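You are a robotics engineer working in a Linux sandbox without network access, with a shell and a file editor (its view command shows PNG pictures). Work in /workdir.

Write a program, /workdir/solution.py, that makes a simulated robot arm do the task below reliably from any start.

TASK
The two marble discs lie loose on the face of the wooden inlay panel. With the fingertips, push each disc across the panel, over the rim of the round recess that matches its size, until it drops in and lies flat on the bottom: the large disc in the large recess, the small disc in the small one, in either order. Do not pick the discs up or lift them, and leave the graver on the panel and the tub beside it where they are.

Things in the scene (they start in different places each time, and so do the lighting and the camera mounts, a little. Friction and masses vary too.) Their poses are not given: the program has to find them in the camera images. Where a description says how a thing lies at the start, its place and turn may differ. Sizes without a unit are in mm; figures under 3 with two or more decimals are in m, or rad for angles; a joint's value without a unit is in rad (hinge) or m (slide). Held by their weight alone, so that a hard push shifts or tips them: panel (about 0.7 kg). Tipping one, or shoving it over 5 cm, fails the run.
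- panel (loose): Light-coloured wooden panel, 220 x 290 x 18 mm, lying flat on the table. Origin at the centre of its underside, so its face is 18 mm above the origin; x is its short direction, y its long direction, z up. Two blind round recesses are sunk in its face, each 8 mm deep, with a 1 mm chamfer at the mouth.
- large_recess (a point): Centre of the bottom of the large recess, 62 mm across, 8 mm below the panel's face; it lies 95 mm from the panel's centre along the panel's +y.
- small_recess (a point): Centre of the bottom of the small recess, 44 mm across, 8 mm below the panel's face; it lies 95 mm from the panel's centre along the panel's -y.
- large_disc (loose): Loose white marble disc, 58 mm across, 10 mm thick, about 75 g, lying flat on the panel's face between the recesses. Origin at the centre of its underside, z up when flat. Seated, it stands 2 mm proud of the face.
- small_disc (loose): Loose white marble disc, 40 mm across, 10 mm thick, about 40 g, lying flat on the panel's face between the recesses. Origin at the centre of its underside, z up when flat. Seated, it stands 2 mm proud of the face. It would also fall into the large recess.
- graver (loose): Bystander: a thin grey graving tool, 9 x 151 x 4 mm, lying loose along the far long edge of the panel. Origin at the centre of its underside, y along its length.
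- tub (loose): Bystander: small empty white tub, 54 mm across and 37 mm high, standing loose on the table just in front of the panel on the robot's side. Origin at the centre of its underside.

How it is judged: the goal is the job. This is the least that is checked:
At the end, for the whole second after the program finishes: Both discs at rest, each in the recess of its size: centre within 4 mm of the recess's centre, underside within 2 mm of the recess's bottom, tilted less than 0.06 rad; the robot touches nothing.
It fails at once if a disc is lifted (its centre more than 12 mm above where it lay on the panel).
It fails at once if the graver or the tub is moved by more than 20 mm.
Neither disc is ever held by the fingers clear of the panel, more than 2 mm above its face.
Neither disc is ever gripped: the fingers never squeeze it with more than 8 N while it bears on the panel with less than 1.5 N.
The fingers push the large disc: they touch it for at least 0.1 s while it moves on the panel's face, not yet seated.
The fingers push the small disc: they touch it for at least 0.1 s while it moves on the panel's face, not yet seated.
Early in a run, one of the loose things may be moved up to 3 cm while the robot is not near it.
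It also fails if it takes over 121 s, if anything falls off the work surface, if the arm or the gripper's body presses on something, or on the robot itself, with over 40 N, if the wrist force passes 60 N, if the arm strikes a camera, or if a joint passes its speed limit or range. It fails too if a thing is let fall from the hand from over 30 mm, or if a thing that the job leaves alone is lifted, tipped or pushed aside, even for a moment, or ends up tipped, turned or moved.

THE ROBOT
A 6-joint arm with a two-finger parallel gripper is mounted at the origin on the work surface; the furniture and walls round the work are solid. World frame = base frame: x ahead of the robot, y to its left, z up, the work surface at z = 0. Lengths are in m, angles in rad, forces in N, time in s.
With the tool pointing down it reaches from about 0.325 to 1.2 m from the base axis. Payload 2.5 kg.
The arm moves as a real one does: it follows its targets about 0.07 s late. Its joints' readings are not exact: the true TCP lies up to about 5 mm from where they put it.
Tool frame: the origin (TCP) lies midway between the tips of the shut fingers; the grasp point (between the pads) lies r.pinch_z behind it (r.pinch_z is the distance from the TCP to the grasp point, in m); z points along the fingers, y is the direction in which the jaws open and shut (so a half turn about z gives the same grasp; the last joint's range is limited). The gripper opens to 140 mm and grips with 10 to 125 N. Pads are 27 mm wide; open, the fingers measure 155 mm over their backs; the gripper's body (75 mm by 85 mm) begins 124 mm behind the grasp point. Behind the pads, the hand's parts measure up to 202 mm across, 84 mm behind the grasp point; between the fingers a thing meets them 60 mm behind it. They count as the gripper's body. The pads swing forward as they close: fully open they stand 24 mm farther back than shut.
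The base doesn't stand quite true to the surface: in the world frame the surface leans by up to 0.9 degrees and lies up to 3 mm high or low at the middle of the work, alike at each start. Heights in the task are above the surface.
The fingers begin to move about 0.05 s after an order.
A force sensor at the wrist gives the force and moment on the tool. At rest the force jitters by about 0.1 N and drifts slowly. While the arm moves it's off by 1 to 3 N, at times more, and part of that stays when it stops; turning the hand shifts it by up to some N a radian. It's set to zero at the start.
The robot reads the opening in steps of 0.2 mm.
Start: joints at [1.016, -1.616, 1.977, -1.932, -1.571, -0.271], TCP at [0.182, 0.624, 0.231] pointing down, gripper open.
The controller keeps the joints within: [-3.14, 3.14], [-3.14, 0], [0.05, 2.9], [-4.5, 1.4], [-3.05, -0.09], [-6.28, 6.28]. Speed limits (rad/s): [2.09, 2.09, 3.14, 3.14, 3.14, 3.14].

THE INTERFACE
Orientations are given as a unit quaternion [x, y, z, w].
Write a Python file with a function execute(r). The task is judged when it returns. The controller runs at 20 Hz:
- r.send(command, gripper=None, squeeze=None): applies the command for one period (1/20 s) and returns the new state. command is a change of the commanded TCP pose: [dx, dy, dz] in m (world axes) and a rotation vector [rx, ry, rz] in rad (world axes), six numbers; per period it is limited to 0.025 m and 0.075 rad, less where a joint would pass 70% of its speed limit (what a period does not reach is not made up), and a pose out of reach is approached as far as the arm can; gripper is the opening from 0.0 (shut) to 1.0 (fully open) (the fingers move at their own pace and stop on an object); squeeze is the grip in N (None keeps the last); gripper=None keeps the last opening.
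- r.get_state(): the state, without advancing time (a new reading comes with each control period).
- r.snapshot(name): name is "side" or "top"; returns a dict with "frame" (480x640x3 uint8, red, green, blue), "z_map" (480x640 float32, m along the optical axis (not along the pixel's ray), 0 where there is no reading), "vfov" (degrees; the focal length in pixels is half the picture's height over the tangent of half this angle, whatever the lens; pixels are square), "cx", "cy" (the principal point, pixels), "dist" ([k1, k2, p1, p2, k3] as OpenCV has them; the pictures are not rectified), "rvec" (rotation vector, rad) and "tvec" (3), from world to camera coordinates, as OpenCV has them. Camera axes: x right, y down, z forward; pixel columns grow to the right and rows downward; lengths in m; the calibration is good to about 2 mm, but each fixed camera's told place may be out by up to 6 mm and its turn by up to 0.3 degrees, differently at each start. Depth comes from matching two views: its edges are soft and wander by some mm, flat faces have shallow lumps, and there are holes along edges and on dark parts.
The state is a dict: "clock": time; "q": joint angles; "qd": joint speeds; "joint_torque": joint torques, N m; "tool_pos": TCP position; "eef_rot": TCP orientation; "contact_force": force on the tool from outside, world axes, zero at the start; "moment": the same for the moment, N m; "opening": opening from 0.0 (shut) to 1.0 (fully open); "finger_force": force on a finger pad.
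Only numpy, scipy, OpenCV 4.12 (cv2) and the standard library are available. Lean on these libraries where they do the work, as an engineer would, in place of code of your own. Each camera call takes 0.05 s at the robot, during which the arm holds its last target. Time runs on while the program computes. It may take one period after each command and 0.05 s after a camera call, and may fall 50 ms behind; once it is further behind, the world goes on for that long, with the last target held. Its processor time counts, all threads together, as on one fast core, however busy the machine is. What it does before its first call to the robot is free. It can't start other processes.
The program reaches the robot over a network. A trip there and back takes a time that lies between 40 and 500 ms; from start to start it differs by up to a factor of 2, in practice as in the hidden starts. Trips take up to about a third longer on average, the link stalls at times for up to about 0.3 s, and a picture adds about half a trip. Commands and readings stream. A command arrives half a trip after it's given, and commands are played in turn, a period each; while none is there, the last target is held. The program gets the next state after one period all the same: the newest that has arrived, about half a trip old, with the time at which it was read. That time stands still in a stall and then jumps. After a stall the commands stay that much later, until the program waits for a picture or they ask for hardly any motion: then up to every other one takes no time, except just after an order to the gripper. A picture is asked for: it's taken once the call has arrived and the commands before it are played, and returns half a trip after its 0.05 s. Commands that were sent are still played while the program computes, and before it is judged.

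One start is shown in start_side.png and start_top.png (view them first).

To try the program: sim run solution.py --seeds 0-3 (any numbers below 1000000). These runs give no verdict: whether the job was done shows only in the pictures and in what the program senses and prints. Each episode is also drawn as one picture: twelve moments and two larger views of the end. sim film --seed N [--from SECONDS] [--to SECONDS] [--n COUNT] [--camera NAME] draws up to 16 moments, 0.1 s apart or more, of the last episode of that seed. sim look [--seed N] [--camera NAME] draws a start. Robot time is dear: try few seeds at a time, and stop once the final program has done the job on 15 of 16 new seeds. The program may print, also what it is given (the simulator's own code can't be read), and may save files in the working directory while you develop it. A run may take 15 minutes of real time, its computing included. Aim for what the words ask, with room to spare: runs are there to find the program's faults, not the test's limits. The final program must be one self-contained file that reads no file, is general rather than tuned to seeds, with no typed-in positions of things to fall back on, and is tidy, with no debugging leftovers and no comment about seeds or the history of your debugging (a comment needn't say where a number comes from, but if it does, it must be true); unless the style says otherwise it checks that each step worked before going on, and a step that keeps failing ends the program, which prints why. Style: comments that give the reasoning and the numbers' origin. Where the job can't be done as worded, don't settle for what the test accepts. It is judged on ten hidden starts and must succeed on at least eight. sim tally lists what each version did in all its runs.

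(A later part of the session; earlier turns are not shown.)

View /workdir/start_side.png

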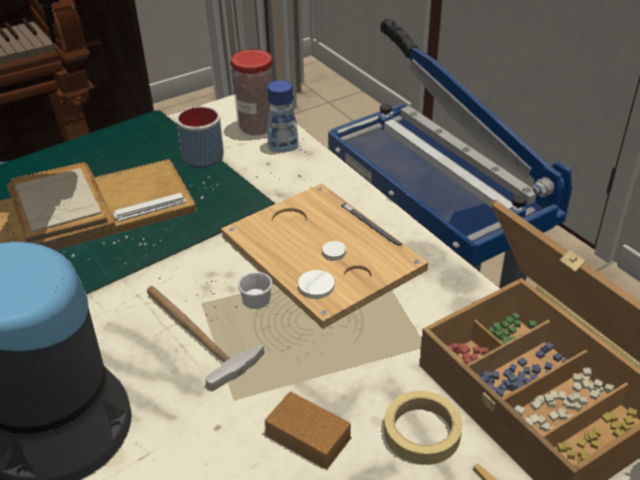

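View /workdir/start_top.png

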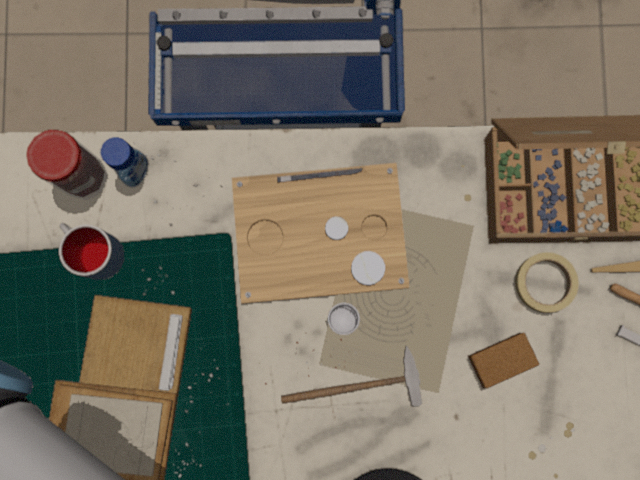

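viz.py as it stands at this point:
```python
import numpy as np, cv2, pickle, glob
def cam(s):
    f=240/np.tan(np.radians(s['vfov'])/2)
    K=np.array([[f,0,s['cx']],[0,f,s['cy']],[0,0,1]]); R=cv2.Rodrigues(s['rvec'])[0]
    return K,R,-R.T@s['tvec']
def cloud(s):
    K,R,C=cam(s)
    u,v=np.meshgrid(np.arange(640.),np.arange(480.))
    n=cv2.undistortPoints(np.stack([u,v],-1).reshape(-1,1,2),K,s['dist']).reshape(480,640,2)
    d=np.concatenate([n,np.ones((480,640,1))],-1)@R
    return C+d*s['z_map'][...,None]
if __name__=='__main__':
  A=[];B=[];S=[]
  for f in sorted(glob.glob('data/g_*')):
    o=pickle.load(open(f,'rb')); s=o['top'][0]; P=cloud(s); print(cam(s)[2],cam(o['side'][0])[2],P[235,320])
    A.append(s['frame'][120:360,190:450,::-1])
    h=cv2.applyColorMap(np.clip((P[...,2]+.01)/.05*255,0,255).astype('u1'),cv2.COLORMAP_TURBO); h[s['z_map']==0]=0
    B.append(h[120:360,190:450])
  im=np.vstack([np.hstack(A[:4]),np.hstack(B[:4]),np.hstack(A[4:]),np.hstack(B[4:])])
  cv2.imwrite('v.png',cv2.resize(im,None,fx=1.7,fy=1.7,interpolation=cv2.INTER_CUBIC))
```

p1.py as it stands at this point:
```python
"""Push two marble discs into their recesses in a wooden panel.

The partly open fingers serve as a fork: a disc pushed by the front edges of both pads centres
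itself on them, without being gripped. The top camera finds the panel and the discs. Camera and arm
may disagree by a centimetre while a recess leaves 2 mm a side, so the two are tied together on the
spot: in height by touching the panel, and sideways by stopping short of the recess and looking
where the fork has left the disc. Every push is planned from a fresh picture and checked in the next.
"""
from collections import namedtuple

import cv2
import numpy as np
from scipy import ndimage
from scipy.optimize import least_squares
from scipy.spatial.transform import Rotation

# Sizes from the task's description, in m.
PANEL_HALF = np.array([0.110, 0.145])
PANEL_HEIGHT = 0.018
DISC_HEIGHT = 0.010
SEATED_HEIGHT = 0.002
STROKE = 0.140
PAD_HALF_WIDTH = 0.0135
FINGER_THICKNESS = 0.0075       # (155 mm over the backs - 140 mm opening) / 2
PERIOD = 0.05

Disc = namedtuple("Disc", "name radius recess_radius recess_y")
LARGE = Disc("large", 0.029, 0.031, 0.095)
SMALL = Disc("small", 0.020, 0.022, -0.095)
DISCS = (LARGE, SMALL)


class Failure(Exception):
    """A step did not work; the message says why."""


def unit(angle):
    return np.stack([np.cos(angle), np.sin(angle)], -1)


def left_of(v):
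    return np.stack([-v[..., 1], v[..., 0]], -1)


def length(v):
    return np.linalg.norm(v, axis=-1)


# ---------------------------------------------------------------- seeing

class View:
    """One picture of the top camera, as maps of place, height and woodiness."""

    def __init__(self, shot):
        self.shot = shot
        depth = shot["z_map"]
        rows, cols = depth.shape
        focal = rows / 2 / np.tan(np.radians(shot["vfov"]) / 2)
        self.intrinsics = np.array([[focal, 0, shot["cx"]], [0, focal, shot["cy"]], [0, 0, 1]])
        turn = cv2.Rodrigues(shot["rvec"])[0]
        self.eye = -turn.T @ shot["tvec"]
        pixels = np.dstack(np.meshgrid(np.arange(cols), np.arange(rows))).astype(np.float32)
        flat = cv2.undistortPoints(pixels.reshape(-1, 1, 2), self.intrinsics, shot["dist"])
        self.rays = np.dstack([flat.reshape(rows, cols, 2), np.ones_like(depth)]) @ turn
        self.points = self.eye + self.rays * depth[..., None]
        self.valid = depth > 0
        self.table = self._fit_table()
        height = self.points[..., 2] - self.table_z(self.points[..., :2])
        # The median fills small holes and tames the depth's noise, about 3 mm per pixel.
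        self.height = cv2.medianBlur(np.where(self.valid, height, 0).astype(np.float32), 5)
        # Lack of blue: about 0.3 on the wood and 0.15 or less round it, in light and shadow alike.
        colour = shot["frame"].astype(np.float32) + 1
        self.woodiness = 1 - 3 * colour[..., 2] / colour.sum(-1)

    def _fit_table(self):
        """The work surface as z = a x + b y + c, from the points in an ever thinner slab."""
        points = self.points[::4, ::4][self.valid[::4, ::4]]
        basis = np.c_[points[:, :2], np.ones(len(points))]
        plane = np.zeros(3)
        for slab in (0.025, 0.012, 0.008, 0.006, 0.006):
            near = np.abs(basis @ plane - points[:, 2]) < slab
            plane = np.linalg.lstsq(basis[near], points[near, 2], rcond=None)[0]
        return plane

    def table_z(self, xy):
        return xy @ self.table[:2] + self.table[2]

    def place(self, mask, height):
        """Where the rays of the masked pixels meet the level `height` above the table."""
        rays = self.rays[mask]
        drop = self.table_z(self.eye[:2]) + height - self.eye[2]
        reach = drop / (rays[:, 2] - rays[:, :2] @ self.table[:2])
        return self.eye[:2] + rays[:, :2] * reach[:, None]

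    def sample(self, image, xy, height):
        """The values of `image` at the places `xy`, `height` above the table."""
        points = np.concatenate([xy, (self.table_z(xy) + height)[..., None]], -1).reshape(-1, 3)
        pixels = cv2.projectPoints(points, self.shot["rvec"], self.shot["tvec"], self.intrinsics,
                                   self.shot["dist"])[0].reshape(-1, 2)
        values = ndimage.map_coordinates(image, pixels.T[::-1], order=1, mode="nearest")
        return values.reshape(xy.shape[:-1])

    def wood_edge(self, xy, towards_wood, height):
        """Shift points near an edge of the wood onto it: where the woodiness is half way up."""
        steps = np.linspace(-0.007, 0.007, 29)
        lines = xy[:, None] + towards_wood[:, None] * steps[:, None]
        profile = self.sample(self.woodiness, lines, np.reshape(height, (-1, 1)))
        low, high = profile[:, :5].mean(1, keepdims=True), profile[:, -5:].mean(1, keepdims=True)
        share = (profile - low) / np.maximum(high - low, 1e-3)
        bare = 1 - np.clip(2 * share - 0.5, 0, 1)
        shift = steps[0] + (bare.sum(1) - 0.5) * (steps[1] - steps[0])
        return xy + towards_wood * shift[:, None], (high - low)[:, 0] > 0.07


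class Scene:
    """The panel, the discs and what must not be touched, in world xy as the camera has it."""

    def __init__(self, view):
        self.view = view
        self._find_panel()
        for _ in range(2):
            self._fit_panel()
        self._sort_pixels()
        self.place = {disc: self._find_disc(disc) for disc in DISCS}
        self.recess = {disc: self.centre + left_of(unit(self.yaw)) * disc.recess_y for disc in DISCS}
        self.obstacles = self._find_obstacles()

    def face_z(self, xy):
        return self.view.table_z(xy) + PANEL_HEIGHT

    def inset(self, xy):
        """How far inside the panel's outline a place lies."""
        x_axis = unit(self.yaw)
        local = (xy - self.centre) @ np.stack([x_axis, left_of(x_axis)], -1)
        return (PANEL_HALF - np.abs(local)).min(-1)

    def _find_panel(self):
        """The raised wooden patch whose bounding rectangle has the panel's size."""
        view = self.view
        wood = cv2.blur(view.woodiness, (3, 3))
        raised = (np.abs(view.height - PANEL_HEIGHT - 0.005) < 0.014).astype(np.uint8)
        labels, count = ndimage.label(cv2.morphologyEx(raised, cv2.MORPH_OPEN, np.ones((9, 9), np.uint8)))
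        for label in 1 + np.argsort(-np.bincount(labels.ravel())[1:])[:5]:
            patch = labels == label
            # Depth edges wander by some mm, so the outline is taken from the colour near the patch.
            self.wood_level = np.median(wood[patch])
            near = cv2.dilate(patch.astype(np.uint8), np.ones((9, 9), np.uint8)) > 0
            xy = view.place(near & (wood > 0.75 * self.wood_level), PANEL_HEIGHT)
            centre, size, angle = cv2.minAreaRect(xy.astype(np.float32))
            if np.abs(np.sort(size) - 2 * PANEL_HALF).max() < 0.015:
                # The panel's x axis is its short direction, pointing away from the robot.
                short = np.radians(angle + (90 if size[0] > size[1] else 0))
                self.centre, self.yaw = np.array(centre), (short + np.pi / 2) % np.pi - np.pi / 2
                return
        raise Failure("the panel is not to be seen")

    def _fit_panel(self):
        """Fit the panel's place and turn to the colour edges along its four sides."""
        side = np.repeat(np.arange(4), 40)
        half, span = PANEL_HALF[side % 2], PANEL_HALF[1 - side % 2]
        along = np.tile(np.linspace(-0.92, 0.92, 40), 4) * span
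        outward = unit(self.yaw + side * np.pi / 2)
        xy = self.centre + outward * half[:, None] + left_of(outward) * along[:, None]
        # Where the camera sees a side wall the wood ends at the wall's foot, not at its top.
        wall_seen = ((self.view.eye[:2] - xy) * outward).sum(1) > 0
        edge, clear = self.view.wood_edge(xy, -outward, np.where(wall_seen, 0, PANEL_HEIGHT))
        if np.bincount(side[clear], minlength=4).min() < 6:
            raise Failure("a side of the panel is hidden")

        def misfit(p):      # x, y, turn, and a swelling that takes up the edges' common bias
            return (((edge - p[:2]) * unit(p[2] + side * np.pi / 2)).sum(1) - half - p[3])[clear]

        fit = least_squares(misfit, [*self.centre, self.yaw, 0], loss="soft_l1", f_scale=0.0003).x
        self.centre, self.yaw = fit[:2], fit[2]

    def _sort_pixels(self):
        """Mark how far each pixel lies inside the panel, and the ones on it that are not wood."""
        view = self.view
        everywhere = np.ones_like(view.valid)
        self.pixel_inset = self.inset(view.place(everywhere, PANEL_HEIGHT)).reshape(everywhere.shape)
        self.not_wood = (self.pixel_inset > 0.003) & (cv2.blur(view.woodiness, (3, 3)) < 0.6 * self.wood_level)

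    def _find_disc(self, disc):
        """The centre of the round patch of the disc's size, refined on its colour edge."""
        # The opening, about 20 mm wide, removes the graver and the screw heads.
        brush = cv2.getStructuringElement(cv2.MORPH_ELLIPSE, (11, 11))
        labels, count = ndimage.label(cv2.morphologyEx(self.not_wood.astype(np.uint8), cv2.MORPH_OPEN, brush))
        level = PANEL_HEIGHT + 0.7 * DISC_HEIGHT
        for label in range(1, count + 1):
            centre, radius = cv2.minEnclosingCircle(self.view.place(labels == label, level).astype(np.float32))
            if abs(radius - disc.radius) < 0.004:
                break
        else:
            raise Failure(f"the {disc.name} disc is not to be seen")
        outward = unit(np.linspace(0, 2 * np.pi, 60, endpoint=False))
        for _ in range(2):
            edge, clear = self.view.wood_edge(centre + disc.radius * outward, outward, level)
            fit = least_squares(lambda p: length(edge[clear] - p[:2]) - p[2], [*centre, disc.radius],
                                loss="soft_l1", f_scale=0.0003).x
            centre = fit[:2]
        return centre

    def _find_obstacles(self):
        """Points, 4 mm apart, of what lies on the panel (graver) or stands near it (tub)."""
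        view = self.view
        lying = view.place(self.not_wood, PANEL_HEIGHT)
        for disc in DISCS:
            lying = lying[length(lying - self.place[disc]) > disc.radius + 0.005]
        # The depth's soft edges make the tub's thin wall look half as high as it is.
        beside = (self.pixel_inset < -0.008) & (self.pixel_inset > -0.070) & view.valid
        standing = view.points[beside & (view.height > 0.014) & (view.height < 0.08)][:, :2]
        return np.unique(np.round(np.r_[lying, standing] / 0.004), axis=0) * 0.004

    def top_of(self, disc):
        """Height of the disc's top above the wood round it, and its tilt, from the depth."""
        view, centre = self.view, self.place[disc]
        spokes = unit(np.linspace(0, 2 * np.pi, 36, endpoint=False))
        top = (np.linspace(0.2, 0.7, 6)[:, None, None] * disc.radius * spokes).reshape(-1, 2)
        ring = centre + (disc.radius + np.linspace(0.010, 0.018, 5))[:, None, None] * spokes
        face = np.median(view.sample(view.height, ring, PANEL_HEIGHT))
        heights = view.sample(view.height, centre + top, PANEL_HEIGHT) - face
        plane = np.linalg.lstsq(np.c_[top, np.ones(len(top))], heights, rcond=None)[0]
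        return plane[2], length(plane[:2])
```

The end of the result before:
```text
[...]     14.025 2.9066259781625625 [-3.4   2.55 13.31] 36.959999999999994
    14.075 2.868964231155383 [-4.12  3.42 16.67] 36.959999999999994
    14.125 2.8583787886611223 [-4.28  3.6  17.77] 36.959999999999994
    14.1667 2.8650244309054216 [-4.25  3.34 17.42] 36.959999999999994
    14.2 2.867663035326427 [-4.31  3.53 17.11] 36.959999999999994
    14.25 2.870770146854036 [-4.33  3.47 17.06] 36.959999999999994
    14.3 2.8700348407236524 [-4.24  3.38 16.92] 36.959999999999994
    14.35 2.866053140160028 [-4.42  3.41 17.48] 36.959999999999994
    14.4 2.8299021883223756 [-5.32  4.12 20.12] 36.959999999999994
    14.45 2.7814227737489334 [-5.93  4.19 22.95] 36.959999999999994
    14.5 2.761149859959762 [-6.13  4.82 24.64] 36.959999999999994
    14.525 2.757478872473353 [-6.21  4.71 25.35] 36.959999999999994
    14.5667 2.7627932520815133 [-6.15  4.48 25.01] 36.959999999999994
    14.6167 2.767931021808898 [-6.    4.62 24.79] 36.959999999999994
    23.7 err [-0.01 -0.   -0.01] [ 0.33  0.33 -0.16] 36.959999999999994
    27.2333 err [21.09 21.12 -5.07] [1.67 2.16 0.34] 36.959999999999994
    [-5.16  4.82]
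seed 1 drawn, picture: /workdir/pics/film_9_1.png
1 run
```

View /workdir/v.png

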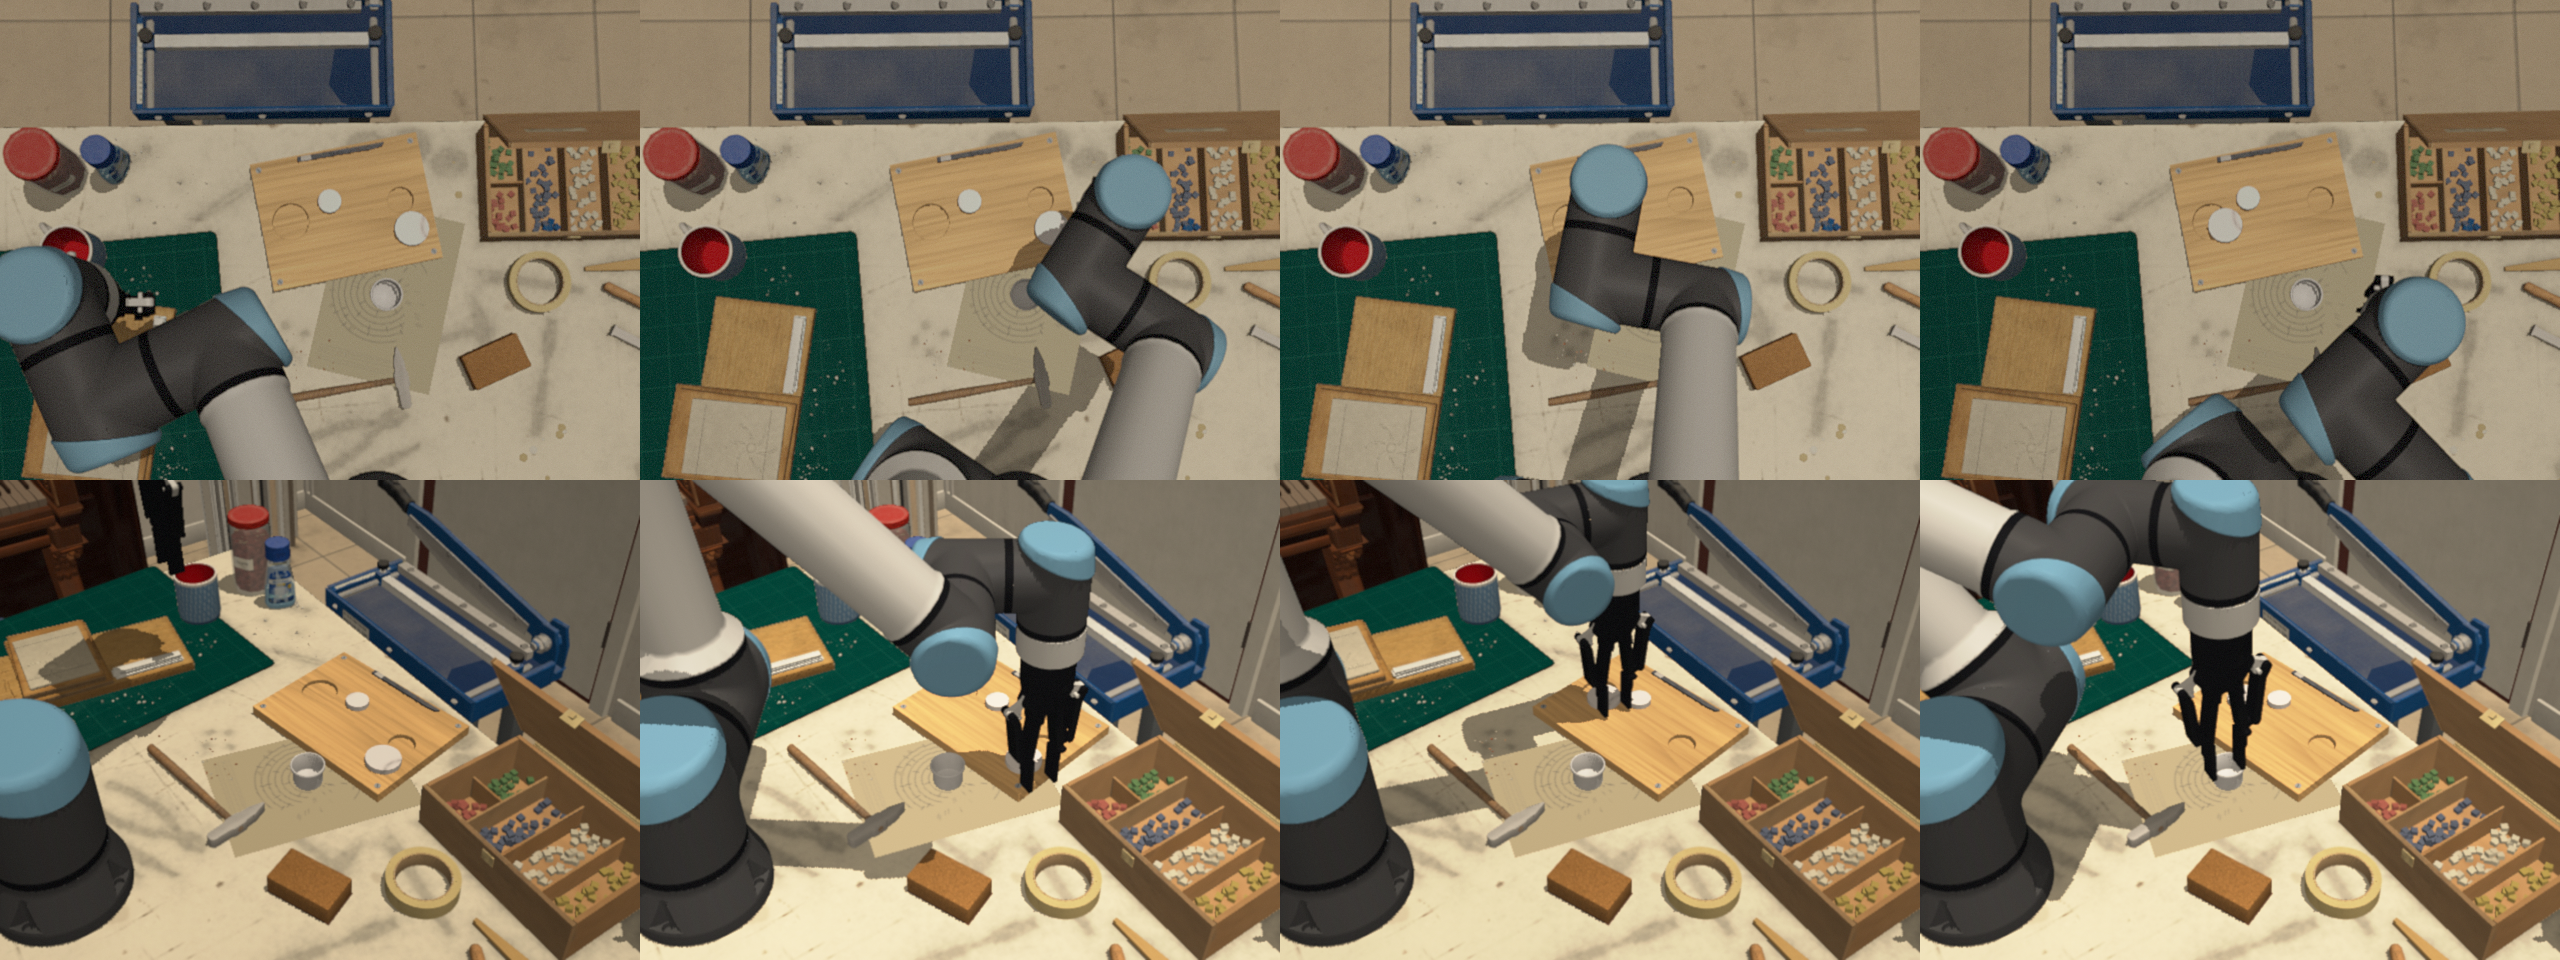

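```bash
cd /workdir; python3 - <<'E'
s=open('p1.py').read()
s=s.replace("from scipy.spatial.transform import Rotation","from scipy.spatial import cKDTree\nfrom scipy.spatial.transform import Rotation")
i=s.index("    def _find_obstacles")
s=s[:i]+'''    def _find_obstacles(self):
        """What the fingers could strike: things on the panel (graver) and beside it (tub)."""
        view = self.view
        lying = view.place(self.not_wood, PANEL_HEIGHT)
        for disc in DISCS:
            lying = lying[length(lying - self.place[disc]) > disc.radius + 0.005]
        # The depth's soft edges make the tub's thin wall look half as high as it is.
        return Obstacles(np.r_[lying, self.things_beside(0.014, 0.09, within=0.07)])

    def things_beside(self, lowest, highest, within):
        """The places round the panel where something stands between two heights."""
        view = self.view
        beside = (self.pixel_inset < -0.008) & view.valid & (view.height > lowest) & (view.height < highest)
        xy = view.points[beside][:, :2]
        return xy[self.inset(xy) > -within]

    def miss(self, disc):
        return length(self.place[disc] - self.recess[disc])

    def recess_level(self, disc):
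        """Height, above the wood round it, of whatever shows in the middle of the disc's recess."""
        spokes = unit(np.linspace(0, 2 * np.pi, 48, endpoint=False))

        def level(radii):
            xy = self.recess[disc] + radii[:, None, None] * spokes
            return np.median(self.view.sample(self.view.height, xy, PANEL_HEIGHT))

        return (level(disc.radius * np.linspace(0.2, 0.7, 6))
                - level(disc.recess_radius + np.linspace(0.006, 0.014, 5)))
'''
s=s.replace('''class Scene:''','''class Obstacles:
    """Places to keep away from, thinned to a 4 mm grid."""

    def __init__(self, xy):
        self.tree = cKDTree(np.unique(np.round(xy / 0.004), axis=0) * 0.004)

    def distance(self, xy):
        """Distance to the nearest of them, capped at 0.1 m to keep the search short."""
        return np.minimum(self.tree.query(xy, distance_upper_bound=0.1)[0], 0.1)


class Scene:''')
open('p1.py','w').write(s)
E
cat > p2.py <<'E'


# ---------------------------------------------------------------- planning

# The pads meet the disc 40 degrees to either side of its rearmost point: wide enough to catch a
# disc that is 13 mm off, yet it would take a friction of 1.2 (tan 50) to wedge it between them.
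FORK_ANGLE = np.radians(40)
# A disc tips into its recess within sqrt(32^2 - 29^2) = 14 mm of the centre (11 mm for the small
# one). Stopping this far short keeps it flat even with the first, untied guess of where it is.
STOP_SHORT = 0.032
# How far the fork may be from where the camera thinks, before and after the two are tied together.
UNTIED_ERROR, TIED_ERROR = 0.013, 0.003
# A disc that meets one pad first rolls towards the other by about a fifth of the way it is pushed.
CENTRING_RATE = 0.2
SPARE_ROOM = 0.008

# The disc's centre goes from `start` along `first` to `via`, where the fork swings round it by
# `turn`, and on to `end`. `room` is the least clearance on the way.
Route = namedtuple("Route", "disc start via end first turn seats room cost")


def fork_opening(disc):
    return 2 * disc.radius * np.sin(FORK_ANGLE)


def fork_reach(disc):
    """Distance from the TCP to the centre of a disc that rests on both pads."""
    return PAD_HALF_WIDTH + disc.radius * np.cos(FORK_ANGLE)


def run_up(disc, error):
    """How far before contact the fork comes down so that neither pad can land on the disc."""
    return error / np.cos(FORK_ANGLE) + 0.004


def finger_points(tcp, heading, opening):
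    """Centres of six circles, 6 mm in radius, that cover the two fingertips (on a new first axis)."""
    ahead = unit(heading)
    aside = left_of(ahead) * (opening + FINGER_THICKNESS) / 2
    return np.stack([tcp + a * ahead + s * aside for a in (-0.009, 0, 0.009) for s in (-1, 1)])


def best_route(scene, tall, disc, error, seats):
    """The cheapest route of one or two straight legs to the recess, or to the stop before it."""
    start, goal = scene.place[disc], scene.recess[disc]
    other = SMALL if disc is LARGE else LARGE
    vias = start + 1e-6 * (goal - start)[None]
    if not seats:
        grid = start + np.mgrid[-0.2:0.201:0.01, -0.2:0.201:0.01].reshape(2, -1).T
        useful = ((scene.inset(grid) > disc.radius) & (length(grid - goal) > STOP_SHORT + 0.01)
                  & (length(grid - start) > 0.015))
        vias = np.r_[vias, grid[useful]] if scene.miss(disc) > STOP_SHORT else grid[useful]
    first, second = np.arctan2(*(vias - start).T[::-1]), np.arctan2(*(goal - vias).T[::-1])
    turn = (second - first + np.pi) % (2 * np.pi) - np.pi
    ends = goal - unit(second) * (0 if seats else STOP_SHORT)

    # Samples of the run-up, the first leg, the swing and the second leg, right into the recess.
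    back = start - unit(first) * run_up(disc, error)
    nest = np.r_[np.linspace(back, start, 3), np.linspace(start, vias, 12),
                 np.linspace(vias, vias, 8), np.linspace(vias, goal, 16)]
    heading = first + turn * np.r_[np.zeros(15), np.linspace(0, 1, 8), np.ones(16)][:, None]
    tcp = nest - unit(heading) * fork_reach(disc)
    tips = finger_points(tcp, heading, fork_opening(disc))
    # Above the pads the partly open hand fits in two circles of 45 mm radius, 35 mm to each side.
    hand = np.stack([tcp + s * left_of(unit(heading)) for s in (-0.035, 0.035)])
    fork_room = np.min([(length(tips - scene.place[other]) - other.radius - 0.006).min(0),
                        (scene.obstacles.distance(tips) - 0.006).min(0),
                        (tall.distance(hand) - 0.045).min(0)], 0)

    # The disc may overhang the panel's edge or the other recess by half its radius and stay flat.
    path = nest[3:]
    disc_room = np.min([length(path - scene.place[other]) - disc.radius - other.radius,
                        scene.obstacles.distance(path) - disc.radius,
                        length(path - scene.recess[other]) - other.recess_radius - disc.radius / 2,
                        scene.inset(path) - disc.radius / 2], 0)
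    if not seats:       # the first leg must not lead over the disc's own recess either
        disc_room[:12] = np.minimum(disc_room[:12], length(path[:12] - goal) - disc.radius * 0.7)
    # The disc starts where the camera saw it and takes on the fork's error only as it goes.
    disc_doubt = np.minimum(error + SPARE_ROOM, 2 * CENTRING_RATE * length(path - start))
    lack = np.maximum(np.r_[error + SPARE_ROOM - fork_room, disc_doubt - disc_room], 0)

    # The cost is in metres of pushing. Lack of room weighs most, then a push too short to centre the disc.
    travel = length(vias - start) + length(ends - vias)
    too_short = 0 if seats else np.maximum(error / CENTRING_RATE - travel, 0)
    cost = 0.3 * travel + 0.03 * np.abs(turn) + 20 * (lack.max(0) + lack.mean(0)) + 5 * too_short
    room = np.minimum(fork_room.min(0), disc_room.min(0) - np.minimum(disc_room[0], 0))
    i = np.argmin(cost + (room < 0))
    return Route(disc, start, vias[i], ends[i], first[i], turn[i], seats, room[i], cost[i])


def bare_wood(scene, xy):
    """How far the flat, empty face reaches round the places `xy`."""
    room = [scene.inset(xy), scene.obstacles.distance(xy)]
    for disc in DISCS:
        room += [length(xy - scene.place[disc]) - disc.radius,
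                 length(xy - scene.recess[disc]) - disc.recess_radius]
    return np.min(room, 0)


# ---------------------------------------------------------------- moving

# Mean speeds. The peaks, 1.57 times these, keep the joints below the controller's 70 % limit.
TRAVEL_SPEED, TURN_SPEED = 0.2, 0.6
# Against the panel the arm gives about 20 N per mm of target, as measured. Never sending the target
# more than 1 mm below the last reading bounds the force however late the readings come.
PROBE_LEAD = 0.001
TOUCH_FORCE = 3.0
# A disc slides with under 1 N and the sensor errs by about 3 N in motion: 10 N is a collision.
BLOCKED_FORCE = 10.0


class Arm:
    """The arm with its tool pointing down. A pose is x, y, z and the heading of the tool's x axis."""

    def __init__(self, robot):
        self.robot = robot
        self.state = robot.get_state()
        self.target = self.pose()
        self.rest_force = self.state["contact_force"]

    def pose(self):
        x_axis = Rotation.from_quat(self.state["eef_rot"]).apply([1, 0, 0])
        return np.r_[self.state["tool_pos"], np.arctan2(x_axis[1], x_axis[0])]

    def force(self):
        return self.state["contact_force"] - self.rest_force

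    def step(self, pose, gripper=None):
        change = pose - self.target
        self.state = self.robot.send([*change[:3], 0, 0, change[3]], gripper=gripper)
        self.target = np.array(pose)

    def set_opening(self, opening):
        self.step(self.target, opening / STROKE)

    def follow(self, path, duration, guarded=False):
        """Go smoothly along path(0..1). A guarded move stops and returns False if it is blocked."""
        for phase in np.linspace(0, np.pi, max(int(duration / PERIOD), 4) + 2)[1:]:
            self.step(path((1 - np.cos(phase)) / 2))
            if guarded and length(self.force()) > BLOCKED_FORCE:
                return False
        return True

    def move(self, pose, speed=TRAVEL_SPEED, guarded=False):
        start, change = self.target, pose - self.target
        duration = max(length(change[:3]) / speed, abs(change[3]) / TURN_SPEED)
        return self.follow(lambda s: start + s * change, duration, guarded)

    def move_z(self, z, speed=0.08):
        self.move(np.r_[self.target[:2], z, self.target[3]], speed)

    def settle(self):
        """Wait until the readings show the arm at its target, and zero the force there."""
        goal = self.target
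        for _ in range(2):
            for _ in range(int(2.5 / PERIOD)):      # well over a slow trip plus a stall
                self.step(goal)
                error = self.pose() - goal
                error[3] = (error[3] + np.pi) % (2 * np.pi) - np.pi
                if length(error[:3]) < 0.0003 and abs(error[3]) < 0.005 and length(self.state["qd"]) < 0.01:
                    self.rest_force = self.state["contact_force"]
                    return
            if length(self.force()) > BLOCKED_FORCE:
                break
            # The controller drops what a period cannot reach; send the missing part again.
            self.target = goal + error
            self.move(goal, 0.03)
        raise Failure("the arm does not reach its target")

    def probe(self, floor):
        """Feel downwards as far as `floor`. Returns the height of a touch, or None."""
        self.settle()
        for _ in range(int(25 / PERIOD)):
            z = self.pose()[2]
            if self.force()[2] > TOUCH_FORCE:
                return z
            if z < floor + PROBE_LEAD / 2:
                return None
            drop = np.clip(self.target[2] - max(z - PROBE_LEAD, floor), 0, 0.0003)
            self.step(self.target - [0, 0, drop, 0])
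        raise Failure("the arm does not come down")


# ---------------------------------------------------------------- the job

# Arm poses, close in on the robot's right, that leave the top camera's view of the work free.
PARKING = ((0.34, -0.18, 0.13), (0.27, -0.30, 0.16))
# Fingertip heights above the face. Hovering clears the tub, whose rim is 19 mm above the face.
# Pushing meets the upper half of a disc, yet passes over one that is seated (2 mm proud).
HOVER_HEIGHT, PUSH_HEIGHT = 0.055, 0.0042
# The camera's place may be out by 6 mm and the TCP by 5 mm.
HEIGHT_ERROR = 0.011
PUSH_SPEED, SEAT_SPEED = 0.04, 0.02
MAX_PUSHES = 5          # per disc; two is the rule
LAST_PUSH_TIME = 104    # s; leaves time for one push and its check within the 121 s


class Job:
    def __init__(self, robot):
        self.robot = robot
        self.arm = Arm(robot)
        self.scene = self.tall = self.empty_level = None
        self.offset = np.zeros(2)       # arm xy minus camera xy
        self.z_offset = 0.0             # arm z minus camera z
        self.tied = False
        self.staged = None              # the disc that the last push brought to its recess

    def run(self):
        self.look(park_first=False)
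        # Taken now, while the arm itself is not among the tall things near the panel.
        self.tall = Obstacles(self.scene.things_beside(0.075, 0.3, within=0.15))
        self.find_face()
        pushes = dict.fromkeys(DISCS, 0)
        while todo := [disc for disc in DISCS if not self.is_seated(disc)]:
            names = " and the ".join(disc.name for disc in todo)
            if self.robot.get_state()["clock"] > LAST_PUSH_TIME:
                raise Failure(f"no time is left to seat the {names} disc")
            todo = [disc for disc in todo if pushes[disc] < MAX_PUSHES]
            if not todo:
                raise Failure(f"{MAX_PUSHES} pushes did not seat the {names} disc")
            route = self.choose_route(todo)
            pushes[route.disc] += 1
            completed = self.push(route)
            self.look()
            self.learn_from(route, completed)

    @property
    def error(self):
        return TIED_ERROR if self.tied else UNTIED_ERROR

    def arm_pose(self, xy, height, heading):
        """The arm's pose for a place in the camera's xy and a height above the panel's face."""
        return np.r_[xy + self.offset, self.scene.face_z(xy) + self.z_offset + height, heading]

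    def rise(self):
        hover = self.arm_pose(self.arm.target[:2], HOVER_HEIGHT, 0)[2] if self.scene else 0
        if self.arm.target[2] < hover:
            self.arm.move_z(hover)

    def look(self, park_first=True):
        """Read the scene anew; if that fails, once more with the arm further aside."""
        for place in PARKING if park_first else (None, None):
            if place:
                self.rise()
                self.arm.move(np.r_[place, self.arm.target[3]])
            try:
                self.scene = Scene(View(self.robot.snapshot("top")))
                return
            except Failure as failure:
                reason = failure
        raise reason

    def find_face(self):
        """Touch the emptiest part of the panel to learn the face's height as the arm has it."""
        opening = np.mean([fork_opening(disc) for disc in DISCS])
        heading = self.arm.target[3]
        for _ in range(3):
            spots = self.scene.centre + np.mgrid[-0.1:0.1:0.005, -0.1:0.1:0.005].reshape(2, -1).T
            room = bare_wood(self.scene, finger_points(spots, heading, opening)).min(0)
            spot = spots[np.argmax(room - 0.1 * length(spots - self.scene.centre))]
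            self.arm.set_opening(opening)
            # The way in from the start passes over the clutter, so it stays high.
            self.arm.move(self.arm_pose(spot, 0.13, heading))
            expected = self.scene.face_z(spot)
            self.arm.move_z(expected + HEIGHT_ERROR)
            touch = self.arm.probe(expected - HEIGHT_ERROR)
            self.look()
            # If something was moved meanwhile, the touch may have been on a disc or in a recess.
            if touch is not None and bare_wood(self.scene, finger_points(spot, heading, opening)).min() > 0.012:
                self.z_offset = touch - expected
                return
        raise Failure("the fingers do not find the panel's face")

    def is_seated(self, disc):
        """A seated disc is within 2 mm of the centre and 2 mm proud; one that hangs on the rim is
        6 mm proud in the middle. The limits allow for the picture's errors."""
        return self.scene.miss(disc) < 0.0032 and self.scene.recess_level(disc) < SEATED_HEIGHT + 0.0025

    def choose_route(self, todo):
        routes = []
        for disc in todo:
            near = STOP_SHORT + (0.02 if disc is self.staged else 0.005)
            seats = self.tied and self.scene.miss(disc) < near
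            routes.append(best_route(self.scene, self.tall, disc, self.error, seats))
            if seats and routes[-1].room < 0:
                routes.append(best_route(self.scene, self.tall, disc, self.error, False))
        routes = [route for route in routes if route.room >= 0]
        if not routes:
            raise Failure("there is no room to push a disc without touching something else")
        # The large disc's wider fork forgives more, so it is preferred for the first, untied push.
        return min(routes, key=lambda route: route.cost + 0.1 * (route.disc is SMALL and not self.tied))

    def push(self, route):
        """Push a disc along its route and draw back from it. Returns whether nothing was in the way."""
        arm, disc = self.arm, route.disc
        # The fork works either way round: take the nearer way that keeps the last joint in range.
        flip = np.pi * np.round((np.clip(arm.target[3], -0.7, 0.7) - route.first - route.turn / 4) / np.pi)

        def fork_at(nest, heading, ahead=0.0, height=PUSH_HEIGHT):
            return self.arm_pose(nest + unit(heading) * (ahead - fork_reach(disc)), height, heading + flip)

        low = fork_at(route.start, route.first, -run_up(disc, self.error))
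        disc_top = low[2] - PUSH_HEIGHT + DISC_HEIGHT
        arm.set_opening(fork_opening(disc))
        arm.move(low + [0, 0, HOVER_HEIGHT - PUSH_HEIGHT, 0])
        # Feel past the level of the discs' tops, in case one was moved after the picture.
        arm.move_z(disc_top + 0.0015)
        if arm.probe(disc_top - 0.002) is not None:
            return False
        arm.move(low, 0.015)

        speed = SEAT_SPEED if route.seats else PUSH_SPEED
        heading = route.first + route.turn
        free = True
        if abs(route.turn) > 0.01:
            free = (arm.move(fork_at(route.via, route.first), speed, guarded=True)
                    and arm.follow(lambda s: fork_at(route.via, route.first + s * route.turn),
                                   abs(route.turn) / TURN_SPEED, guarded=True))
        free = free and arm.move(fork_at(route.end, heading), speed, guarded=True)
        if route.seats:
            # The pads' friction can hold up the disc's rear, so ease off to let it drop. A second,
            # longer stroke passes over a seated disc and pushes one off the rim that still hangs on it.
            for ahead in (-0.004, 0.0025):
                free = free and arm.move(fork_at(route.end, heading, ahead), 0.01, guarded=True)
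        arm.move(arm.target - np.r_[unit(arm.target[3] - flip) * 0.005, 0, 0], 0.015)
        return free

    def learn_from(self, route, completed):
        """A disc pushed to its stop lies in the fork, so its picture ties the camera to the arm."""
        scene, disc = self.scene, route.disc
        print(f"{disc.name} disc: {1000 * scene.miss(disc):.1f} mm from its recess's centre"
              + ("" if completed else ", the push was blocked"))
        if completed and not route.seats:
            shift = route.end - scene.place[disc]
            # A larger shift than the errors explain means that the disc has left the fork.
            if length(shift) < self.error + 0.007:
                self.offset, self.tied, self.staged = self.offset + shift, True, disc
            else:
                self.offset, self.tied, self.staged = np.zeros(2), False, None


def execute(r):
    job = Job(r)
    try:
        job.run()
        print("Both discs are seated.")
    except Failure as failure:
        job.rise()
        print(f"Stopped: {failure}.")
E
cat > dbg.py <<'E'

import pickle
np.set_printoptions(precision=1,suppress=True,linewidth=200)
_look=Job.look; _push=Job.push; _ex=execute; LOG=[]; J=[]
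def look(self,*a,**k):
    old=self.scene; _look(self,*a,**k); s=self.scene; LOG.append(s.view.shot); J[:]=[self]
    print(' t=%.1f'%self.robot.get_state()['clock'],'panel',s.centre*1e3,'%.3f'%s.yaw,'L',(s.place[LARGE]-s.recess[LARGE])*1e3,'S',(s.place[SMALL]-s.recess[SMALL])*1e3,'lev',np.array([s.recess_level(d) for d in DISCS])*1e3)
def push(self,rt):
    F=[]; st=self.arm.step
    def step(*a,**k):
        st(*a,**k)
        if self.arm.pose()[2]<self.arm_pose(self.arm.target[:2],.007,0)[2]: F.append(self.arm.force())
    self.arm.step=step; ok=_push(self,rt); del self.arm.step
    print('  push',rt.disc.name,'seat' if rt.seats else 'stage','dir %.0f turn %.0f legs %.0f %.0f room %.1f cost %.2f'%(np.degrees(rt.first),np.degrees(rt.turn),1e3*length(rt.via-rt.start),1e3*length(rt.end-rt.via),rt.room*1e3,rt.cost),'off',self.offset*1e3,'%.1f'%(self.z_offset*1e3),'F',np.abs(F).max(0) if F else None)
    return ok
Job.look=look; Job.push=push
def execute(r):
    _ex(r)
    a=J[0].arm
    if r.get_state()['clock']<112:
        a.move(np.r_[.42,.1,.2,a.target[3]]); a.move(np.r_[.29,.45,.2,a.target[3]])
        pickle.dump({'log':LOG,'top':r.snapshot('top'),'side':r.snapshot('side')},open('data/r_%.1f_%.1f.pkl'%tuple(J[0].scene.centre*1e3),'wb'))
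E
cat p1.py p2.py > solution.py; cat solution.py dbg.py > dev.py; time sim run dev.py --seeds 0-3
```

```text
seed 0: ran (76.54 s, 0.51 s of it while the program computed)
  peaks (forces smoothed over 0.04 s; joint_speed as a share of its limit): {'wrist_N': 20.26, 'joint_speed': 0.41}
  printed:
     t=0.6 panel [496.8  69.6] -0.198 L [ 21.3 -78.1] S [-33.5 171.2] lev [-7.8 -8.5]
     t=17.8 panel [497.2  69.6] -0.197 L [ 21.3 -78.1] S [-33.7 171.2] lev [-7.8 -7.1]
      push small stage dir -124 turn 55 legs 36 119 room 19.7 cost 0.08 off [0. 0.] 0.2 F [3.3 1.3 1. ]
     t=33.6 panel [497.3  69.6] -0.197 L [ 21.4 -78.1] S [-9.5 28.3] lev [-7.  -7.9]
    small disc: 29.8 mm from its recess's centre
      push small seat dir -71 turn 0 legs 0 30 room 38.8 cost 0.01 off [-2.   1.6] 0.2 F [0.5 0.5 0.5]
     t=45.3 panel [497.2  69.6] -0.197 L [ 21.4 -78.1] S [-0.1 -1. ] lev [-8.   2.2]
    small disc: 1.0 mm from its recess's centre
      push large stage dir 90 turn 20 legs 20 30 room 15.1 cost 0.03 off [-2.   1.6] 0.2 F [1.4 1.5 0.7]
     t=56.8 panel [497.2  69.6] -0.197 L [ 11.9 -31.1] S [-0.1 -1. ] lev [-6.9  2.4]
    large disc: 33.3 mm from its recess's centre
      push large seat dir 111 turn 0 legs 0 33 room 22.7 cost 0.01 off [-2.8  2.7] 0.2 F [0.5 0.6 0.8]
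     t=69.6 panel [497.3  69.5] -0.197 L [-1.8  1.6] S [-0.2 -1. ] lev [1.6 2.1]
    large disc: 2.4 mm from its recess's centre
    Both discs are seated.
seed 1: ran (73.89 s, 0.46 s of it while the program computed)
  peaks (forces smoothed over 0.04 s; joint_speed as a share of its limit): {'wrist_N': 24.1, 'joint_speed': 0.41}
  printed:
     t=0.6 panel [522.7  49.7] 0.181 L [ -16. -204.] S [ -1.4 120.2] lev [-8.1 -6.4]
     t=14.7 panel [523.   49.6] 0.182 L [ -15.9 -204.1] S [ -1.5 120.2] lev [-8.  -8.9]
      push large stage dir 111 turn -63 legs 139 67 room 15.9 cost 0.21 off [0. 0.] 2.7 F [2.1 2.1 1. ]
     t=30.7 panel [523.   49.6] 0.182 L [-26.4 -19.1] S [ -1.4 120.2] lev [-7.2 -8.4]
    large disc: 32.6 mm from its recess's centre
      push large seat dir 36 turn 0 legs 0 33 room 24.3 cost 0.01 off [ 5.2 -4.9] 2.7 F [0.6 0.7 0.7]
     t=42.7 panel [523.   49.6] 0.182 L [-0.  0.] S [ -1.5 120.2] lev [ 2.4 -8.5]
    large disc: 0.0 mm from its recess's centre
      push small stage dir -124 turn 47 legs 36 61 room 12.8 cost 0.05 off [ 5.2 -4.9] 2.7 F [1.5 1.7 0.9]
     t=55.8 panel [523.   49.6] 0.182 L [-0. -0.] S [-7.8 31.6] lev [ 1.  -7.7]
    small disc: 32.5 mm from its recess's centre
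      push small seat dir -76 turn 0 legs 0 33 room 40.0 cost 0.01 off [ 5.6 -5.3] 2.7 F [0.7 0.6 0.6]
     t=67.3 panel [523.   49.6] 0.182 L [ 0. -0.] S [-0.8 -1.5] lev [1.8 2.8]
    small disc: 1.7 mm from its recess's centre
    Both discs are seated.
seed 2: ran (69.14 s, 0.41 s of it while the program computed)
  peaks (forces smoothed over 0.04 s; joint_speed as a share of its limit): {'wrist_N': 19.68, 'joint_speed': 0.4}
  printed:
     t=0.5 panel [522.7  79.6] -0.165 L [ 25.6 -72.3] S [-47.3  95.3] lev [-7.6 -7.6]
     t=17.7 panel [522.9  79.5] -0.164 L [ 25.7 -72.3] S [-47.4  95.3] lev [-8.  -9.4]
      push small stage dir -72 turn 11 legs 32 43 room 23.3 cost 0.03 off [0. 0.] -4.4 F [1.  1.  1.2]
     t=28.8 panel [523.   79.5] -0.164 L [ 25.7 -72.3] S [-12.8  27.3] lev [-8.6 -7.8]
    small disc: 30.1 mm from its recess's centre
      push small seat dir -65 turn -0 legs 0 30 room 40.0 cost 0.01 off [-3.1  0.5] -4.4 F [0.5 0.9 0.6]
     t=39.9 panel [523.   79.5] -0.164 L [ 25.7 -72.2] S [-0.4 -0.6] lev [-8.5  1. ]
    small disc: 0.7 mm from its recess's centre
      push large stage dir 90 turn 26 legs 20 26 room 10.0 cost 0.05 off [-3.1  0.5] -4.4 F [1.  1.5 0.7]
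     t=50.9 panel [523.   79.5] -0.164 L [ 14.2 -29.9] S [-0.4 -0.6] lev [-6.9  1.6]
    large disc: 33.1 mm from its recess's centre
      push large seat dir 115 turn 0 legs 0 33 room 20.2 cost 0.01 off [-3.2  1.7] -4.4 F [0.6 0.7 0.8]
     t=62.9 panel [522.9  79.5] -0.164 L [-2.1  1.2] S [-0.4 -0.6] lev [1.9 2. ]
    large disc: 2.5 mm from its recess's centre
    Both discs are seated.
seed 3: ran (100.17 s, 0.52 s of it while the program computed)
  peaks (forces smoothed over 0.04 s; joint_speed as a share of its limit): {'wrist_N': 20.67, 'joint_speed': 0.41}
  printed:
     t=0.6 panel [483.9  70.8] 0.034 L [  45.8 -130.9] S [-48.9  -6.4] lev [-4.  -8.9]
     t=15.8 panel [484.6  70.7] 0.034 L [  45.8 -130.9] S [-48.9  -6.3] lev [-4.7 -7.9]
      push large stage dir 108 turn 2 legs 63 43 room 20.9 cost 0.03 off [0. 0.] -1.5 F [0.8 0.8 0.8]
     t=27.5 panel [484.6  70.7] 0.034 L [ 10.  -37.5] S [-48.8  -6.3] lev [-5.  -8.7]
    large disc: 38.8 mm from its recess's centre
      push large seat dir 105 turn 0 legs 0 39 room 35.5 cost 0.01 off [1.  7.5] -1.5 F [0.6 0.9 0.9]
     t=39.5 panel [484.6  70.7] 0.034 L [-1.6  1.5] S [-48.9  -6.4] lev [ 4.1 -9.9]
    large disc: 2.2 mm from its recess's centre
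      push small stage dir 90 turn -106 legs 20 19 room 18.2 cost 0.07 off [1.  7.5] -1.5 F [1.3 1.2 1.3]
     t=50.6 panel [484.6  70.7] 0.034 L [-1.6  1.5] S [-31.3   9.4] lev [ 4.8 -8. ]
    small disc: 32.7 mm from its recess's centre
      push large seat dir -44 turn 0 legs 0 2 room 33.2 cost 0.00 off [1.4 6.7] -1.5 F [0.7 0.8 0.4]
     t=61.4 panel [484.6  70.7] 0.034 L [-1.6  1.5] S [-31.3   9.4] lev [ 5.5 -7.4]
    large disc: 2.2 mm from its recess's centre
      push large seat dir -43 turn -0 legs 0 2 room 33.2 cost 0.00 off [1.4 6.7] -1.5 F [0.4 0.6 0.4]
     t=72.3 panel [484.5  70.7] 0.034 L [-1.5  1.5] S [-31.3   9.4] lev [ 6.1 -6.3]
    large disc: 2.1 mm from its recess's centre
      push large seat dir -44 turn -0 legs 0 2 room 33.2 cost 0.00 off [1.4 6.7] -1.5 F [0.5 0.6 0.6]
     t=83.2 panel [484.6  70.7] 0.034 L [-1.5  1.5] S [-31.3   9.4] lev [ 5.7 -7.8]
    large disc: 2.1 mm from its recess's centre
      push small seat dir -17 turn 0 legs 0 33 room 38.0 cost 0.01 off [1.4 6.7] -1.5 F [0.6 0.6 0.5]
     t=93.9 panel [484.5  70.7] 0.034 L [-1.5  1.5] S [1.1 0.3] lev [4.5 1.2]
    small disc: 1.2 mm from its recess's centre
    Stopped: 5 pushes did not seat the large disc.
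seed 0 drawn, picture: /workdir/pics/film_13_0.png
seed 1 drawn, picture: /workdir/pics/film_13_1.png
seed 2 drawn, picture: /workdir/pics/film_13_2.png
seed 3 drawn, picture: /workdir/pics/film_13_3.png
4 run

real	2m2.391s
user	0m0.044s
sys	0m0.014s
```

```bash
cd /workdir; cat > ends.py <<'E'
from p1 import *
import pickle,glob,os,sys
from viz import cam
A=[]
for f in sorted(glob.glob('data/r_*'),key=os.path.getmtime)[-int(sys.argv[1]):]:
    o=pickle.load(open(f,'rb')); sc=Scene(View(o['top'])); s=o['side']; K=cam(s)[0]; row=[]
    for d in DISCS:
        uv=cv2.projectPoints(np.r_[sc.recess[d],sc.face_z(sc.recess[d])][None],s['rvec'],s['tvec'],K,s['dist'])[0].ravel()
        row.append(cv2.resize(cv2.getRectSubPix(s['frame'],(56,44),tuple(np.round(uv)+.5))[...,::-1],None,fx=4,fy=4,interpolation=cv2.INTER_CUBIC))
    im=np.hstack(row); cv2.putText(im,f[7:-4],(2,12),0,.45,(0,0,0)); A.append(im)
while len(A)%4: A.append(A[0]*0)
cv2.imwrite('v.png',np.vstack([np.hstack(A[i:i+4]) for i in range(0,len(A),4)]))
E
python3 ends.py 4; sim film --seed 2 --from 56.5 --to 61 --n 16
```

View /workdir/v.png

View /workdir/pics/film_13_3.png

```text
picture: /workdir/pics/part_0_2.png
```

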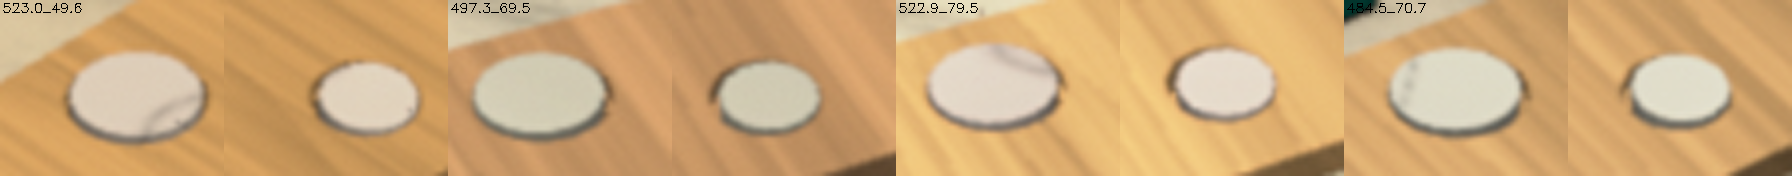

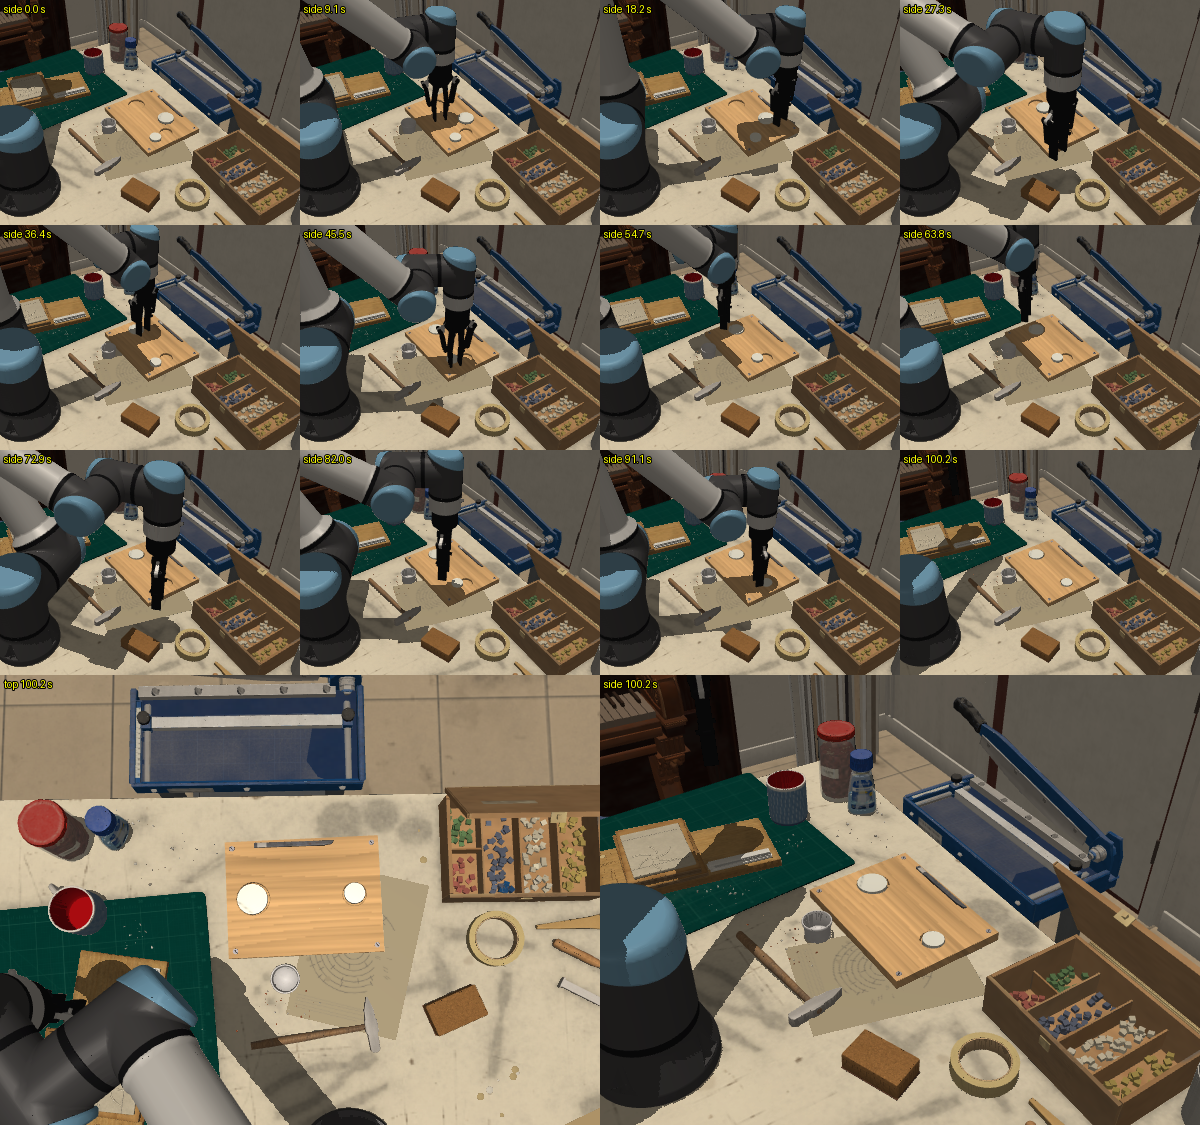

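```bash
cd /workdir; cat > t2.py <<'E'
from p1 import *
import pickle,glob
np.set_printoptions(precision=2,suppress=True,linewidth=200)
for f in sorted(glob.glob('data/r_*')):
    o=pickle.load(open(f,'rb')); print(f); g=lambda s:s['frame'][20:220,20:220].mean(-1)
    for s in o['log'][:4]+[o['top']]:
        sc=Scene(View(s)); print(sc.view.table*1e3, sc.face_z(sc.centre)*1e3, sc.centre*1e3, s['tvec']*1e3,np.array(cv2.phaseCorrelate(g(o['log'][0]),g(s))[0]))
E
python3 t2.py
```

```text
data/r_484.5_70.7.pkl
[ 3.94 -9.61 -0.66] 18.565744844191823 [483.94  70.78] [  84.08  475.49 1316.65] [0. 0.]
[ 3.22 -9.38 -0.12] 18.78112757818063 [484.57  70.66] [  84.08  475.49 1316.65] [0.01 0.01]
[ 2.97 -9.2  -0.11] 18.680390626885437 [484.58  70.67] [  84.08  475.49 1316.65] [0.01 0.02]
[ 3.39 -9.11 -0.31] 18.687821943460982 [484.6  70.7] [  84.08  475.49 1316.65] [ 0.01 -0.  ]
[  5.01 -10.6   -1.06] 18.62150536517172 [484.56  70.7 ] [  84.08  475.49 1316.65] [ 0.   -0.02]
data/r_497.3_69.5.pkl
[ 4.3  -4.68 -2.84] 16.968038794341027 [496.83  69.63] [  89.6   495.43 1289.68] [0. 0.]
[ 4.11 -5.07 -2.6 ] 17.09309565571994 [497.23  69.57] [  89.6   495.43 1289.68] [0.03 0.02]
[ 4.21 -4.77 -2.71] 17.050311161463817 [497.26  69.56] [  89.6   495.43 1289.68] [ 0.03 -0.04]
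[ 4.32 -4.86 -2.71] 17.104369021562842 [497.2   69.59] [  89.6   495.43 1289.68] [0.02 0.01]
[ 5.79 -5.93 -3.59] 16.881073224761355 [497.25  69.58] [  89.6   495.43 1289.68] [ 0.02 -0.02]
data/r_522.9_79.5.pkl
[ 7.08 -2.99  0.28] 21.73957524412996 [522.67  79.59] [  92.89  477.08 1317.19] [0. 0.]
[ 6.6  -3.32  0.66] 21.847172037710536 [522.92  79.51] [  92.89  477.08 1317.19] [-0.01 -0.01]
[ 6.23 -3.2   0.75] 21.751089053766535 [522.95  79.48] [  92.89  477.08 1317.19] [-0.02 -0.04]
[ 6.04 -2.73  0.73] 21.67314567013147 [522.97  79.48] [  92.89  477.08 1317.19] [ 0.01 -0.02]
[ 8.69 -4.64 -0.52] 21.659746949349092 [522.96  79.53] [  92.89  477.08 1317.19] [-0.02 -0.01]
data/r_523.0_49.6.pkl
[ 4.5  -1.8  -5.48] 14.780597517019094 [522.66  49.68] [  82.48  461.12 1297.4 ] [0. 0.]
[ 4.24 -1.99 -5.47] 14.644387086011292 [523.02  49.64] [  82.48  461.12 1297.4 ] [-0.02 -0.01]
[ 3.74 -2.11 -5.1 ] 14.754212055539357 [522.95  49.62] [  82.48  461.12 1297.4 ] [-0.01 -0.03]
[ 4.45 -1.91 -5.52] 14.709178127125545 [523.03  49.6 ] [  82.48  461.12 1297.4 ] [-0.01 -0.  ]
[ 5.7  -3.4  -6.12] 14.698327600884982 [522.99  49.63] [  82.48  461.12 1297.4 ] [-0.01  0.02]
```

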